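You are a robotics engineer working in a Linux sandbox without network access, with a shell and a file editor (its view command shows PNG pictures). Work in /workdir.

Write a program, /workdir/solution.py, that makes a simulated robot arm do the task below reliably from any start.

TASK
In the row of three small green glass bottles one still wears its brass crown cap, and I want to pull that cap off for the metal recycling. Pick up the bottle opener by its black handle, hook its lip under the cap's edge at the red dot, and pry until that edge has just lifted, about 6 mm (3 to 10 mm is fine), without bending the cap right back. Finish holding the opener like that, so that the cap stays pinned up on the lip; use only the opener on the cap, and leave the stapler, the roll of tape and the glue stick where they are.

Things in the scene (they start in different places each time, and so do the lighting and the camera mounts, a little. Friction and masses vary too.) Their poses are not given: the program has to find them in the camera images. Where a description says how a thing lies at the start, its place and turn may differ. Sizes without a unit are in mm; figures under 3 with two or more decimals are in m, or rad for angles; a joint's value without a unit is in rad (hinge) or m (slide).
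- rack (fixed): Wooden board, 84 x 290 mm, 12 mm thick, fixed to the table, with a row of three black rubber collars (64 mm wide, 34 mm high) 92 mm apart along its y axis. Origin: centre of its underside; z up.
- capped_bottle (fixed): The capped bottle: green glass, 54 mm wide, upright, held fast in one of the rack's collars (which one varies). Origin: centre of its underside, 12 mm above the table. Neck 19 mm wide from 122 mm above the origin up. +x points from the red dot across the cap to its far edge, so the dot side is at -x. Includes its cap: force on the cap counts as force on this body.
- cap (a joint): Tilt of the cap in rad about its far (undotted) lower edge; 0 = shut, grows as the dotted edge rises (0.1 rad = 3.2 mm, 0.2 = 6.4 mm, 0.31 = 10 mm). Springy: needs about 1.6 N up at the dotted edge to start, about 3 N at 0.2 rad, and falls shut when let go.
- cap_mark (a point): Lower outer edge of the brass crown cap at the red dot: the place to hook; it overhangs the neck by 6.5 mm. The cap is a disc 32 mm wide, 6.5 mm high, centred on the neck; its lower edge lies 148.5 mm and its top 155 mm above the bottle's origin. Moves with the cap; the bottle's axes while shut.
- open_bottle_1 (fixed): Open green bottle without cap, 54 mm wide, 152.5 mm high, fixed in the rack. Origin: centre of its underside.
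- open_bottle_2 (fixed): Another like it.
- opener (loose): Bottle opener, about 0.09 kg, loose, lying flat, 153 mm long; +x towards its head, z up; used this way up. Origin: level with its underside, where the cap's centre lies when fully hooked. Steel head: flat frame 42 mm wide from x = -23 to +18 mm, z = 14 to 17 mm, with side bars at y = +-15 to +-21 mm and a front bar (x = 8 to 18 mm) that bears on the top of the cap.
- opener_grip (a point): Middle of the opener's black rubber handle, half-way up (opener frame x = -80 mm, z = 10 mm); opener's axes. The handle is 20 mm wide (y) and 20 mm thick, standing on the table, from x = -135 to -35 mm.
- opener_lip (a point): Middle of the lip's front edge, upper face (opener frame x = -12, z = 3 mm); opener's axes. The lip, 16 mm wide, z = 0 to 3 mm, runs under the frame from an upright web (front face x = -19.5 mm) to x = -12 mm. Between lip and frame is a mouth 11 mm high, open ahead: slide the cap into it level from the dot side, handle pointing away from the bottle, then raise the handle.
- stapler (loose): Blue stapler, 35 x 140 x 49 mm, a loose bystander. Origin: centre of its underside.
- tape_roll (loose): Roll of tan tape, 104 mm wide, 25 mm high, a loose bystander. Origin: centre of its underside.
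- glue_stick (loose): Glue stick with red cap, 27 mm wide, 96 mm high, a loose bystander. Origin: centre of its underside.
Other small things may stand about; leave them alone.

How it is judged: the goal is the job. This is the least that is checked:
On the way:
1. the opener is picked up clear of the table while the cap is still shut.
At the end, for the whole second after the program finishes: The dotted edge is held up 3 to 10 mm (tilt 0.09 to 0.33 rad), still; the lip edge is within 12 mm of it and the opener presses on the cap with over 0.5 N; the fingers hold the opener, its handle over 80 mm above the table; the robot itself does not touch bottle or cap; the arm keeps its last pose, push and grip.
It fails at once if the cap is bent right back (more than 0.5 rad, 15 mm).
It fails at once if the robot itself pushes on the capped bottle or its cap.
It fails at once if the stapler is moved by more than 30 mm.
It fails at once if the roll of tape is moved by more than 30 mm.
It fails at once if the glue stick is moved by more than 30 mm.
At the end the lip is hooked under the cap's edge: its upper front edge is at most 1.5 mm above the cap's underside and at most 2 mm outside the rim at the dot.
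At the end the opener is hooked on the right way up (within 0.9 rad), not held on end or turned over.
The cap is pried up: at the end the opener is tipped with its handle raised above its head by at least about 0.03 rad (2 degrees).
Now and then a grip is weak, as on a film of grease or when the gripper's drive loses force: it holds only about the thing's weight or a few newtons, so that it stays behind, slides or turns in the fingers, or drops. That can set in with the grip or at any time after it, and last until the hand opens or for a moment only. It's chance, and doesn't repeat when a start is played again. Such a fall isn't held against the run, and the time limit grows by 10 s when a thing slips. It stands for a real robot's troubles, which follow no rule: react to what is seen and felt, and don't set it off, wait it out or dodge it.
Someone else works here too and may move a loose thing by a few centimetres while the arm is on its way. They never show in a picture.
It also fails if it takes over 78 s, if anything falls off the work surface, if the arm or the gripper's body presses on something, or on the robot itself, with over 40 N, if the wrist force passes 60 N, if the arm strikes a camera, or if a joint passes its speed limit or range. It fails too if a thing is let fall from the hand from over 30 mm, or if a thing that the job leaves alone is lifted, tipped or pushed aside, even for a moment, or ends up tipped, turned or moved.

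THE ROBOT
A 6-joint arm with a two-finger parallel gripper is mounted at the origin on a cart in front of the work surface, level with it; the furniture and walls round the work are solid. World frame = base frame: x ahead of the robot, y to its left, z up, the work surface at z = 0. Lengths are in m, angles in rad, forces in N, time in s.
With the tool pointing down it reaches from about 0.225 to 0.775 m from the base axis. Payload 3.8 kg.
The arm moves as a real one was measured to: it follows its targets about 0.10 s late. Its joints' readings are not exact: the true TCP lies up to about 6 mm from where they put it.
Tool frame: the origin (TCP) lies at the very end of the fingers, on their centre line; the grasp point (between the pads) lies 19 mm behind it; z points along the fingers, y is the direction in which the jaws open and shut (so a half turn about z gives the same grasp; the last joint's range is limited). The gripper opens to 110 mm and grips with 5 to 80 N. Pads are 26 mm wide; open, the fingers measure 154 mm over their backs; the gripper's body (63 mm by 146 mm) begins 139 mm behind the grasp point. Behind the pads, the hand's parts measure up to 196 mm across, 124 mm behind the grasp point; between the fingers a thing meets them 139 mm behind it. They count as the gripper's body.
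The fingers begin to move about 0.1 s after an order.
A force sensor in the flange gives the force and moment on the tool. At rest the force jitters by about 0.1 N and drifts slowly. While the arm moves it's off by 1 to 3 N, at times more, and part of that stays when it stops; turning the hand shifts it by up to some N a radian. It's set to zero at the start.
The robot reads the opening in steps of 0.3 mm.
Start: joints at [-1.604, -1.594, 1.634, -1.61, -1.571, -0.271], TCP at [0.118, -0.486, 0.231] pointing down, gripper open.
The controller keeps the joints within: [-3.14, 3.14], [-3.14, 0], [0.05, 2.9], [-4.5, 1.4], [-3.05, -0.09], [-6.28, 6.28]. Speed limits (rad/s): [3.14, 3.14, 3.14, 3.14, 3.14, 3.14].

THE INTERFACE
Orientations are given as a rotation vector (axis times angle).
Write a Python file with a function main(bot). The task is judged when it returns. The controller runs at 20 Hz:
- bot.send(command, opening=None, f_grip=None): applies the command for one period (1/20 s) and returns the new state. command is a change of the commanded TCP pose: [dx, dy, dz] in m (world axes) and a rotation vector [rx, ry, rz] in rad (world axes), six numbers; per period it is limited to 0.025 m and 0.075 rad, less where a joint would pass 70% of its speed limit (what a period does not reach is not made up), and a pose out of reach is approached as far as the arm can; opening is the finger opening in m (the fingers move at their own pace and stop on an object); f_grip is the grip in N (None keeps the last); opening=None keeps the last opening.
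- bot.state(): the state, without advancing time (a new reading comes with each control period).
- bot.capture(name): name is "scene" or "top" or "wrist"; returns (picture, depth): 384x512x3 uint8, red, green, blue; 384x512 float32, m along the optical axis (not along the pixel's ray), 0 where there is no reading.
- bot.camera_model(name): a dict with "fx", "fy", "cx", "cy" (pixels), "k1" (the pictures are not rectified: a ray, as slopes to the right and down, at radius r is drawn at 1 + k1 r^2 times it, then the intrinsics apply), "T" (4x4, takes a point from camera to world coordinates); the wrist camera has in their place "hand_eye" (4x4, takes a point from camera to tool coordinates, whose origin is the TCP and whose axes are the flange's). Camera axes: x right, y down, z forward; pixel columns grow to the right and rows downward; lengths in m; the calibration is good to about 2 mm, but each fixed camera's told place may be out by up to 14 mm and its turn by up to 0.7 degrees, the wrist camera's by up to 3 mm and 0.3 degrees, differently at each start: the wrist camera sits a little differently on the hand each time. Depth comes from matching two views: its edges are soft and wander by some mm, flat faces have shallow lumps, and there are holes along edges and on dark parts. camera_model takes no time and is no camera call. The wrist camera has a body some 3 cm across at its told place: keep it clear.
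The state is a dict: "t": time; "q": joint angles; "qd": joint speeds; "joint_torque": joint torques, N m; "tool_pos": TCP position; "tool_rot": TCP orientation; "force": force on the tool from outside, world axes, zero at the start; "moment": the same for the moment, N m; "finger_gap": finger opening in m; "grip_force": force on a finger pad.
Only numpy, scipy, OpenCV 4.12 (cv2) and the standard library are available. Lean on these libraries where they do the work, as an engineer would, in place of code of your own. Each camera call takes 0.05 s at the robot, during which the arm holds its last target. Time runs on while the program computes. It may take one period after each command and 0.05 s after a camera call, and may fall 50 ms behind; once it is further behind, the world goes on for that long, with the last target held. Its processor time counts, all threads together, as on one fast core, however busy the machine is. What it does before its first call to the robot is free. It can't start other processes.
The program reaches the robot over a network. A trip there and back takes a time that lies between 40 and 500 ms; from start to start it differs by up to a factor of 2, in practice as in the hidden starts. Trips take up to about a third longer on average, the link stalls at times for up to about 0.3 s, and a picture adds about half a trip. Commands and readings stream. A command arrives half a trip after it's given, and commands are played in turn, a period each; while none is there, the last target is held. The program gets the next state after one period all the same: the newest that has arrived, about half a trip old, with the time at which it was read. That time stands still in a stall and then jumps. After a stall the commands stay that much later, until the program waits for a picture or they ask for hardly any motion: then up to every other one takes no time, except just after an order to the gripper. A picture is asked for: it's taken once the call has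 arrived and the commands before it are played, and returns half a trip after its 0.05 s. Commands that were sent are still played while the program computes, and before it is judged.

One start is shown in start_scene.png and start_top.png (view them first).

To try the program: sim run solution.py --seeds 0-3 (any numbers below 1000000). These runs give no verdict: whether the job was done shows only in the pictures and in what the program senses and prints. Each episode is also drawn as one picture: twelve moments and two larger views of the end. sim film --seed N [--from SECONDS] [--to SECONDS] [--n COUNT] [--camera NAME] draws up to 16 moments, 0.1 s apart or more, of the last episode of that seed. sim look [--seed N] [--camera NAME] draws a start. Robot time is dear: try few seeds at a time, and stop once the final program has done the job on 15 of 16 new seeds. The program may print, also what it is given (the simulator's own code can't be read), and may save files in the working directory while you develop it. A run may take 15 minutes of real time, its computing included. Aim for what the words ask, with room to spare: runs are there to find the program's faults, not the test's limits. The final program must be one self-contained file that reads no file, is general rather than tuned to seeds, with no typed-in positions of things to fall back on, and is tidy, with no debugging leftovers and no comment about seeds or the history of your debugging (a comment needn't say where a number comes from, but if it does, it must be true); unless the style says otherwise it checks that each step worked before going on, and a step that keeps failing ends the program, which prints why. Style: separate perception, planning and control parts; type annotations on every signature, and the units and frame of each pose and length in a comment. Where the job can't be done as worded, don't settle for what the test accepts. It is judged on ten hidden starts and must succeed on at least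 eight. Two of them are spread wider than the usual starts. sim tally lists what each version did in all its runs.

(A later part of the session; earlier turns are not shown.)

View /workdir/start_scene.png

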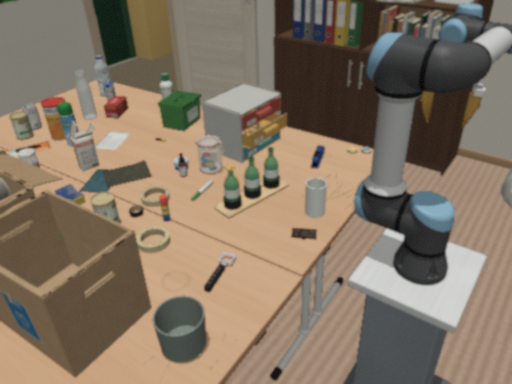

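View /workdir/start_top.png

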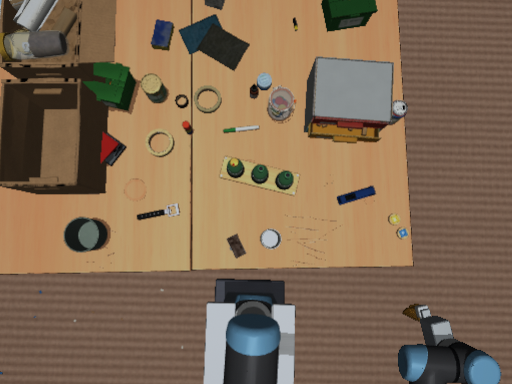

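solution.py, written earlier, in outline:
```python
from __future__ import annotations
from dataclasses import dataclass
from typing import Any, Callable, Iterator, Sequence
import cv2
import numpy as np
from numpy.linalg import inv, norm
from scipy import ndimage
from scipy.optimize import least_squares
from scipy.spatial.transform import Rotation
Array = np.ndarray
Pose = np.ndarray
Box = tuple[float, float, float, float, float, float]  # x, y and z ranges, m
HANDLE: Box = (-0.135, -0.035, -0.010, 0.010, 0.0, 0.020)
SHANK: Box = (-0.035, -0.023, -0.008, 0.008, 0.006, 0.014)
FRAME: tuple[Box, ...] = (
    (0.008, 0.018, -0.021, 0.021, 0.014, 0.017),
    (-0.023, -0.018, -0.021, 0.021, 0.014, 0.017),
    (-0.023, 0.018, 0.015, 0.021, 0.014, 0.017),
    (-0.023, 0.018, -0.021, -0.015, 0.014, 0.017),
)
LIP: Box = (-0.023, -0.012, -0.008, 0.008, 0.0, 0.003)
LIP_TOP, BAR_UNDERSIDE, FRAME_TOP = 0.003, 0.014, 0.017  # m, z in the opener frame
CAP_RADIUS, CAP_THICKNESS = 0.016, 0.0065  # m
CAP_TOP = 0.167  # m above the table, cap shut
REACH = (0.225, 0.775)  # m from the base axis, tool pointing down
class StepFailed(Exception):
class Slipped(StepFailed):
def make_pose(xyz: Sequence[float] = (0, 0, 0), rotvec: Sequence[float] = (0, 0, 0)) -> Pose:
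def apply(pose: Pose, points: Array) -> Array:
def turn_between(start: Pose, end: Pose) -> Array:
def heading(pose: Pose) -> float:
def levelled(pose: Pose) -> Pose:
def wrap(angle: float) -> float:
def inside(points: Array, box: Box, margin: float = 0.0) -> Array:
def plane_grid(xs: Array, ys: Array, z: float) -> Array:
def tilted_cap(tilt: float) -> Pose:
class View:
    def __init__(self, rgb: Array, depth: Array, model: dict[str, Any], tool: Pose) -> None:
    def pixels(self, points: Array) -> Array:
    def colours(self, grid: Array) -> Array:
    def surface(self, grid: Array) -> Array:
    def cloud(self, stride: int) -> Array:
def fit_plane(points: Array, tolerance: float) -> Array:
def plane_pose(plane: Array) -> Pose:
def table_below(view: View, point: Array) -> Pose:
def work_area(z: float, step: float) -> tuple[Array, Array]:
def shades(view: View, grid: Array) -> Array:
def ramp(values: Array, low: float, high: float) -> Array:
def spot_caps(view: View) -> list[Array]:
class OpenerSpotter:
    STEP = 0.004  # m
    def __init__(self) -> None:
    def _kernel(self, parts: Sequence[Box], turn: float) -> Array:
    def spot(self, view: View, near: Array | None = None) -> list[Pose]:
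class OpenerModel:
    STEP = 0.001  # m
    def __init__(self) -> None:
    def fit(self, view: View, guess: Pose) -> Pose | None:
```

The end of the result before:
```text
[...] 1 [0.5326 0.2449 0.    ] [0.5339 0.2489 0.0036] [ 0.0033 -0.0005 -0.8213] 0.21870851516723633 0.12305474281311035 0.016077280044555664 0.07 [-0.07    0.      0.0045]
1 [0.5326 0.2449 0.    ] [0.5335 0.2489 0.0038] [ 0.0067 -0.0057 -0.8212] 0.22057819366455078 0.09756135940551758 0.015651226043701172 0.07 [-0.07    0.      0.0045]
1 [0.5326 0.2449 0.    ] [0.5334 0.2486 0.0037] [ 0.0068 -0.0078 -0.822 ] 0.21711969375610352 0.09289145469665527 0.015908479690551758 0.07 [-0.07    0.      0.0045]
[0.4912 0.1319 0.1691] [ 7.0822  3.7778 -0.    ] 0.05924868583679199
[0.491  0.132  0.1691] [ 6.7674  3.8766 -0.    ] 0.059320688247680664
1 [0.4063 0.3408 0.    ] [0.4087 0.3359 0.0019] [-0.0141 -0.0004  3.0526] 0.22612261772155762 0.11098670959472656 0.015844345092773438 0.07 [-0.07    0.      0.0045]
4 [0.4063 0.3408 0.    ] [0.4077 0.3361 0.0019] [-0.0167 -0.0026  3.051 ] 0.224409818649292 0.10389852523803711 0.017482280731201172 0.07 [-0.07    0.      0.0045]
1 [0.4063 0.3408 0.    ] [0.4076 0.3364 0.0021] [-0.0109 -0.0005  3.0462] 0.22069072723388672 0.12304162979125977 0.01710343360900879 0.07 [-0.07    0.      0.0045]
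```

```bash
cd /workdir; cat solution.py dev/rec.py > dev/run.py; sim run dev/run.py --seeds 0-1
```

```text
seed 0: ran (26.47 s, 0.33 s of it while the program computed)
  peaks (forces smoothed over 0.04 s; joint_speed as a share of its limit): {'wrist_N': 3.99, 'joint_speed': 0.38}
  printed:
      3.1 s  cap [ 602.5 -232.7  171.1] dot [ 7.5 -3.7 -0. ]
      8.7 s  hand [-69.93  -0.25   4.5 ] [ 0.007 -0.001  0.001] F [-5.  -0.2  0.1] M [ 0.001  0.187 -0.021] g 0.0699 0.0
      9.7 s  hand [-69.78  -1.41   4.59] [-0.001  0.001  0.006] F [-5.2 -0.2  0.4] M [-0.003  0.182 -0.009] g 0.0172 60.0
     10.8 s  hand [-69.86  -1.25   4.52] [-0.002 -0.     0.006] F [-5.4  0.2 -1.4] M [ 0.015  0.176 -0.022] g 0.0172 60.0
     14.4 s  hand [-69.52  -1.16   4.54] [-0.001  0.001  0.008] F [-8.3 -2.4 -1.2] M [-0.063  0.272 -0.045] g 0.0172 60.0
     14.4 s  cap [ 601.4 -232.2  170.9] dot [ 6.4 -3.2  0. ]
     15.4 s  hand [-69.58  -1.37   4.58] [-0.002  0.001  0.011] F [-8.4 -2.3 -0.6] M [-0.063  0.279 -0.041] g 0.0172 60.0
     15.4 s  cap [ 601.3 -232.1  170.9] dot [ 6.3 -3.1 -0. ]
     17.5 s  hand [-69.36  -1.23   4.64] [-0.     0.002  0.011] F [-8.6 -1.6 -1.1] M [-0.055  0.276 -0.043] g 0.0172 60.0
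     17.5 s     tilt -0.012 slope -0.025 overlap 3.30 lip 1.99 bar 1.91 frame [ 601.8 -232.3  164.6]
     18.8 s  hand [-69.24  -1.37   5.01] [-0.003  0.007  0.011] F [-8.4 -2.  -1.6] M [-0.275 -0.109 -0.023] g 0.0172 60.0
     18.8 s     tilt 0.006 slope -0.001 overlap 3.56 lip -0.25 bar 0.27 frame [ 602.  -232.3  164.9]
     20.0 s  hand [-69.17  -1.52   5.13] [-0.003  0.009  0.013] F [-8.2 -2.  -1. ] M [-0.438 -0.348  0.   ] g 0.0172 60.0
     20.0 s     tilt 0.111 slope 0.085 overlap 3.81 lip -0.19 bar 0.15 frame [ 602.1 -232.3  165.2]
     20.9 s  hand [-69.22  -1.14   5.25] [-0.005  0.01   0.009] F [-8.6 -2.1 -1.6] M [-0.535 -0.484  0.024] g 0.0172 60.0
     20.9 s     tilt 0.168 slope 0.170 overlap 3.70 lip -0.61 bar 0.22 frame [ 602.3 -232.5  165.3]
     21.7 s  hand [-69.28  -1.55   5.32] [-0.001  0.011  0.014] F [-8.6 -1.2 -1. ] M [-0.331 -0.517 -0.006] g 0.0172 60.0
     21.7 s     tilt 0.183 slope 0.182 overlap 3.98 lip -0.49 bar -0.06 frame [ 602.2 -232.6  165.3]
     22.6 s  hand [-69.31  -1.47   5.05] [-0.005  0.008  0.013] F [-9.  -2.  -0.6] M [-0.564 -0.428  0.03 ] g 0.0172 60.0
     22.6 s     tilt 0.185 slope 0.204 overlap 3.86 lip -0.70 bar -0.09 frame [ 602.3 -232.6  165.3]
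     23.4 s  hand [-69.19  -1.53   4.86] [-0.004  0.005  0.014] F [-9.5 -1.8  0.3] M [-0.472 -0.391  0.028] g 0.0172 60.0
     23.4 s     tilt 0.192 slope 0.194 overlap 3.87 lip -0.49 bar -0.13 frame [ 602.3 -232.6  165.4]
     25.0 s  hand [-69.36  -1.55   4.9 ] [-0.003  0.006  0.014] F [-9.2 -1.6  0.4] M [-0.471 -0.389  0.028] g 0.0172 60.0
     25.0 s     tilt 0.186 slope 0.194 overlap 3.97 lip -0.63 bar -0.18 frame [ 602.3 -232.6  165.3]
    rec 724b03fc
seed 1: ran (30.27 s, 0.33 s of it while the program computed)
  peaks (forces smoothed over 0.04 s; joint_speed as a share of its limit): {'wrist_N': 3.37, 'joint_speed': 0.36}
  printed:
      4.0 s  cap [491.2 131.2 169.1] dot [ 7.4  3.5 -0. ]
     10.9 s  hand [-70.05   0.1    4.51] [-0.001  0.    -0.   ] F [-10.    3.3  -0.1] M [ 0.029  0.045 -0.01 ] g 0.0699 0.0
     12.1 s  hand [-70.05   1.4    4.52] [-0.005  0.002 -0.002] F [-10.1   3.    0.3] M [-0.016  0.027 -0.014] g 0.0172 60.0
     13.1 s  hand [-70.05   1.28   4.55] [-0.003  0.001  0.005] F [-10.4   3.3  -1. ] M [ 0.03   0.046 -0.014] g 0.0172 60.0
     18.0 s  hand [-69.96   1.17   4.49] [-0.004  0.002  0.008] F [ 0.4 10.8 -0.5] M [ 0.068 -0.013 -0.181] g 0.0172 60.0
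     18.0 s  cap [490.2 130.4 168.8] dot [ 6.5  2.9 -0. ]
     19.0 s  hand [-69.86   1.17   4.52] [-0.003  0.002  0.009] F [ 0.8 10.3 -0.8] M [ 0.071 -0.012 -0.171] g 0.0172 60.0
     19.0 s  cap [490.1 130.4 168.7] dot [ 6.3  3.  -0. ]
     21.1 s  hand [-69.71   1.08   4.45] [-0.007  0.002  0.011] F [ 0.1 10.2 -0.5] M [ 0.067 -0.01  -0.163] g 0.0172 60.0
     21.1 s     tilt 0.013 slope -0.016 overlap 3.58 lip 2.55 bar 2.26 frame [490.3 130.5 162.2]
     22.4 s  hand [-69.65   1.05   4.78] [-0.008  0.006  0.011] F [ 1.1 10.5 -3.6] M [ 0.229 -0.407 -0.18 ] g 0.0172 60.0
     22.4 s     tilt 0.014 slope -0.014 overlap 3.82 lip -0.08 bar 0.37 frame [490.4 130.6 162.6]
     23.7 s  hand [-69.6    1.02   4.84] [-0.002  0.007  0.01 ] F [ 1.5 10.3 -4.7] M [ 0.336 -0.739 -0.176] g 0.0172 60.0
     23.7 s     tilt 0.120 slope 0.102 overlap 3.95 lip -0.05 bar 0.32 frame [490.4 130.4 162.8]
     24.7 s  hand [-69.57   1.06   4.87] [-0.006  0.007  0.011] F [ 1.2 10.8 -5.5] M [ 0.387 -0.955 -0.177] g 0.0172 60.0
     24.7 s     tilt 0.184 slope 0.145 overlap 3.85 lip -0.27 bar 0.40 frame [490.5 130.5 163. ]
     25.5 s  hand [-69.64   0.94   4.65] [-0.003  0.003  0.013] F [ 1.5 11.3 -4.6] M [ 0.412 -0.87  -0.187] g 0.0172 60.0
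     25.5 s     tilt 0.192 slope 0.180 overlap 3.96 lip -0.42 bar 0.28 frame [490.6 130.5 163. ]
     26.3 s  hand [-69.67   1.     4.24] [-0.005 -0.002  0.013] F [ 1.8 10.7 -3.6] M [ 0.375 -0.997 -0.169] g 0.0172 60.0
     26.3 s     tilt 0.205 slope 0.190 overlap 4.17 lip -0.29 bar 0.18 frame [490.5 130.5 163. ]
     27.2 s  hand [-69.78   1.02   3.89] [-0.007 -0.007  0.014] F [ 1.7 10.7 -2.2] M [ 0.455 -1.089 -0.183] g 0.0172 60.0
     27.2 s     tilt 0.200 slope 0.192 overlap 4.12 lip -0.41 bar 0.08 frame [490.6 130.5 163. ]
     28.9 s  hand [-69.76   1.03   3.87] [-0.005 -0.007  0.012] F [ 2.1 10.6 -2.5] M [ 0.459 -1.087 -0.184] g 0.0172 60.0
     28.9 s     tilt 0.206 slope 0.186 overlap 4.19 lip -0.28 bar 0.18 frame [490.5 130.4 163. ]
    rec ecf2a03d
seed 0 drawn, picture: /workdir/pics/film_8_0.png
seed 1 drawn, picture: /workdir/pics/film_8_1.png
2 run
```

View /workdir/pics/film_8_0.png

```bash
cd /workdir; cat > dev/t3.py <<'E'
import sys,glob,pickle,time; sys.path.insert(0,'.')
from solution import *
np.set_printoptions(precision=3,suppress=True,linewidth=200)
rows=[]
for k in sys.argv[1:]:
    sh,log=pickle.load(open(f'data/r_{k}.pkl','rb')); r=[];r2=[]
    for s in [sh[i] for i in (6,8,9,10,12,-1)]:
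        d=s['depth']; c=cv2.applyColorMap(np.clip((d-0.19)/0.035*255,0,255).astype('u1'),cv2.COLORMAP_TURBO); c[d==0]=0
        sl=(slice(55,175),slice(230,310))
        r.append(cv2.resize(s['rgb'][sl][...,::-1],None,fx=4,fy=4,interpolation=cv2.INTER_NEAREST)); r2.append(cv2.resize(c[sl],None,fx=4,fy=4,interpolation=cv2.INTER_NEAREST))
    rows+=[np.hstack(r),np.hstack(r2)]
    for s in sh[4:]:
        st=s['st']; R=Rotation.from_rotvec(st['tool_rot']).as_matrix(); print(round(st['t'],2),st['force']@R,st['moment']@R,st['joint_torque'])
cv2.imwrite('v.png',np.vstack(rows))
E
python3 dev/t3.py 724b03fc ecf2a03d
```

View /workdir/v.png

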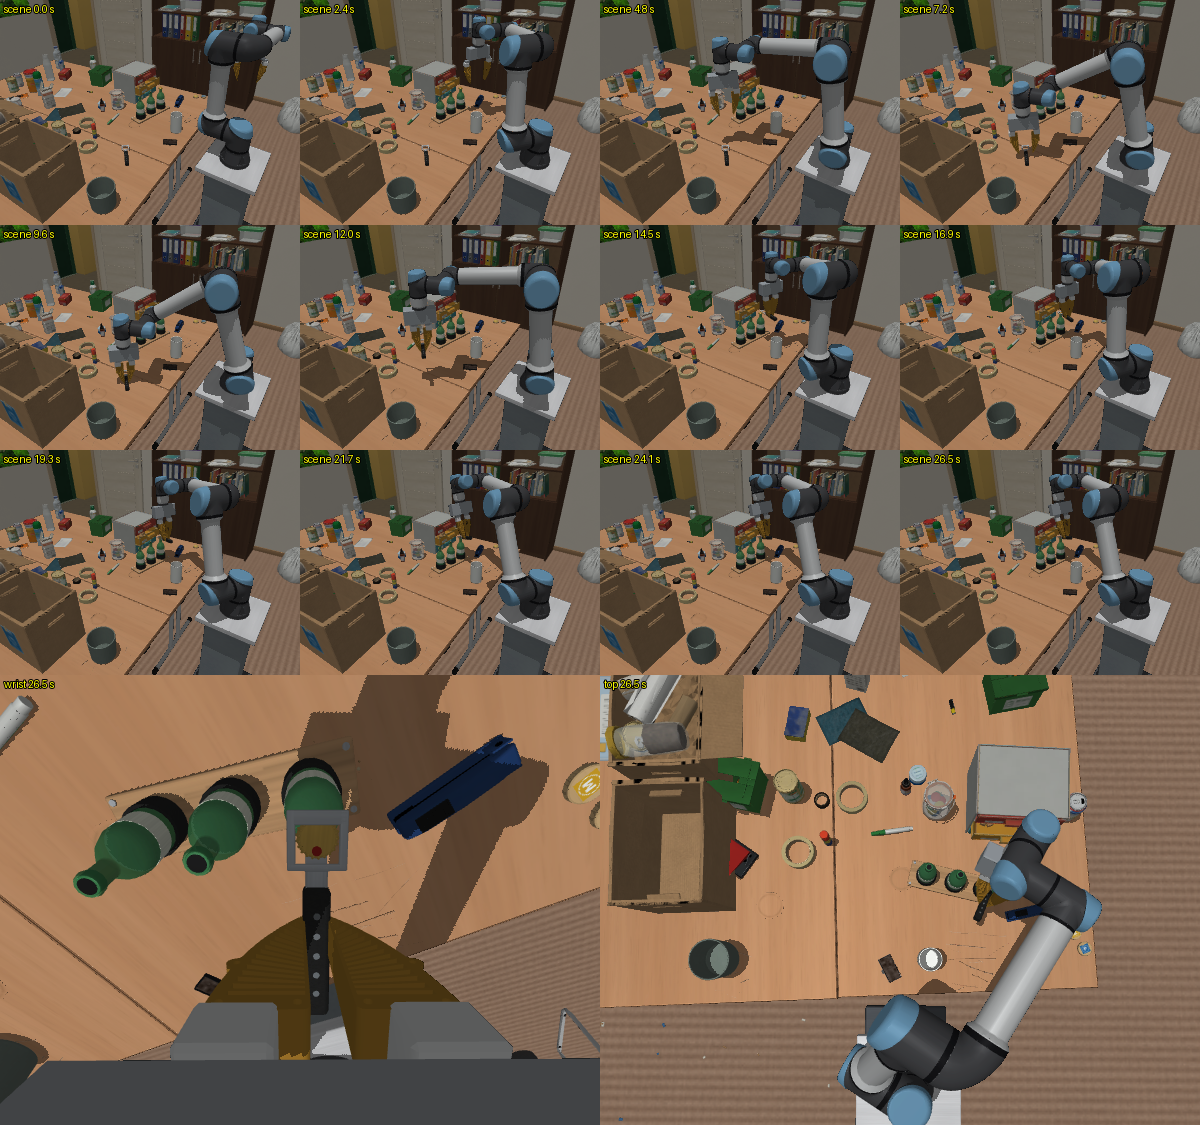

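```text
8.7 [ 3.254 -3.829 -0.192] [0.137 0.127 0.022] [  0.021 -34.865 -20.832  -2.788  -0.023   0.007]
9.73 [ 3.408 -3.904 -0.454] [0.136 0.121 0.009] [ -0.068 -34.68  -20.645  -2.799   0.035  -0.031]
10.75 [ 3.799 -3.841  1.389] [0.119 0.13  0.023] [ -0.09  -34.718 -21.937  -2.836  -0.042   0.06 ]
14.43 [ 6.466 -5.773  1.163] [0.175 0.218 0.044] [ -0.068 -28.156 -24.856  -2.904   0.006   0.011]
15.43 [ 6.524 -5.701  0.552] [0.179 0.224 0.04 ] [ -0.047 -28.084 -24.627  -2.914   0.01    0.086]
17.48 [ 7.078 -5.171  1.068] [0.169 0.225 0.043] [  0.025 -33.138 -24.594  -2.872   0.024   0.024]
18.82 [ 6.41  -5.394  2.48 ] [ 0.195 -0.217  0.05 ] [  0.028 -38.903 -25.2    -2.655   0.066  -0.003]
19.97 [ 6.078 -5.366  2.559] [ 0.237 -0.503  0.058] [  0.158 -43.262 -25.369  -2.391  -0.029  -0.016]
20.93 [ 6.016 -5.557  3.639] [ 0.268 -0.667  0.059] [  0.077 -46.241 -25.346  -2.099  -0.076  -0.089]
21.73 [ 6.535 -4.78   3.326] [ 0.068 -0.609  0.029] [ -0.162 -46.892 -25.466  -2.253  -0.082   0.039]
22.62 [ 6.629 -5.662  2.92 ] [ 0.317 -0.629  0.077] [  0.258 -47.107 -25.118  -2.118   0.055   0.007]
23.42 [ 7.405 -5.704  2.32 ] [ 0.251 -0.556  0.06 ] [  0.034 -46.756 -24.906  -2.143  -0.024   0.04 ]
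25.03 [ 7.313 -5.465  2.158] [ 0.251 -0.554  0.06 ] [  0.087 -46.767 -24.906  -2.071  -0.094  -0.012]
10.92 [-10.216  -2.402   0.045] [ 0.024 -0.047  0.01 ] [  0.038 -35.901 -20.829  -2.843   0.019   0.023]
12.05 [-10.366  -2.025  -0.344] [-0.018 -0.025  0.014] [  0.088 -35.776 -20.764  -2.784   0.09   -0.06 ]
13.05 [-10.674  -2.322   0.972] [ 0.026 -0.048  0.015] [  0.067 -35.623 -21.957  -2.87   -0.016   0.034]
17.98 [-5.055  9.54   0.484] [-0.055 -0.04   0.181] [ -0.017 -12.251 -24.894  -2.856  -0.08    0.05 ]
19.0 [-5.109  8.943  0.804] [-0.059 -0.04   0.171] [  0.001 -12.343 -24.659  -2.934  -0.011   0.011]
21.07 [-4.46   9.133  0.455] [-0.056 -0.038  0.163] [  0.056 -17.363 -24.66   -2.927   0.052   0.09 ]
22.43 [-5.961  9.036  2.76 ] [-0.055 -0.465  0.178] [  0.029 -23.237 -25.002  -2.702  -0.144   0.02 ]
23.66 [-6.719  8.644  3.117] [-0.027 -0.81   0.182] [  0.055 -27.295 -25.109  -2.283  -0.362  -0.056]
24.68 [-7.231  9.243  3.455] [ 0.006 -1.028  0.191] [  0.097 -30.22  -24.94   -2.068  -0.244  -0.065]
25.51 [-7.37   9.559  2.251] [-0.057 -0.962  0.183] [  0.064 -30.471 -24.78   -2.026  -0.398   0.005]
26.32 [-7.105  8.811  1.17 ] [ 0.031 -1.06   0.194] [  0.245 -30.521 -23.817  -1.844  -0.328  -0.09 ]
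27.25 [-6.613  8.917 -0.115] [-0.005 -1.178  0.198] [  0.026 -30.018 -23.088  -1.68   -0.295  -0.065]
28.87 [-6.904  8.626  0.041] [-0.009 -1.178  0.197] [  0.094 -30.146 -23.048  -1.642  -0.393  -0.045]
```

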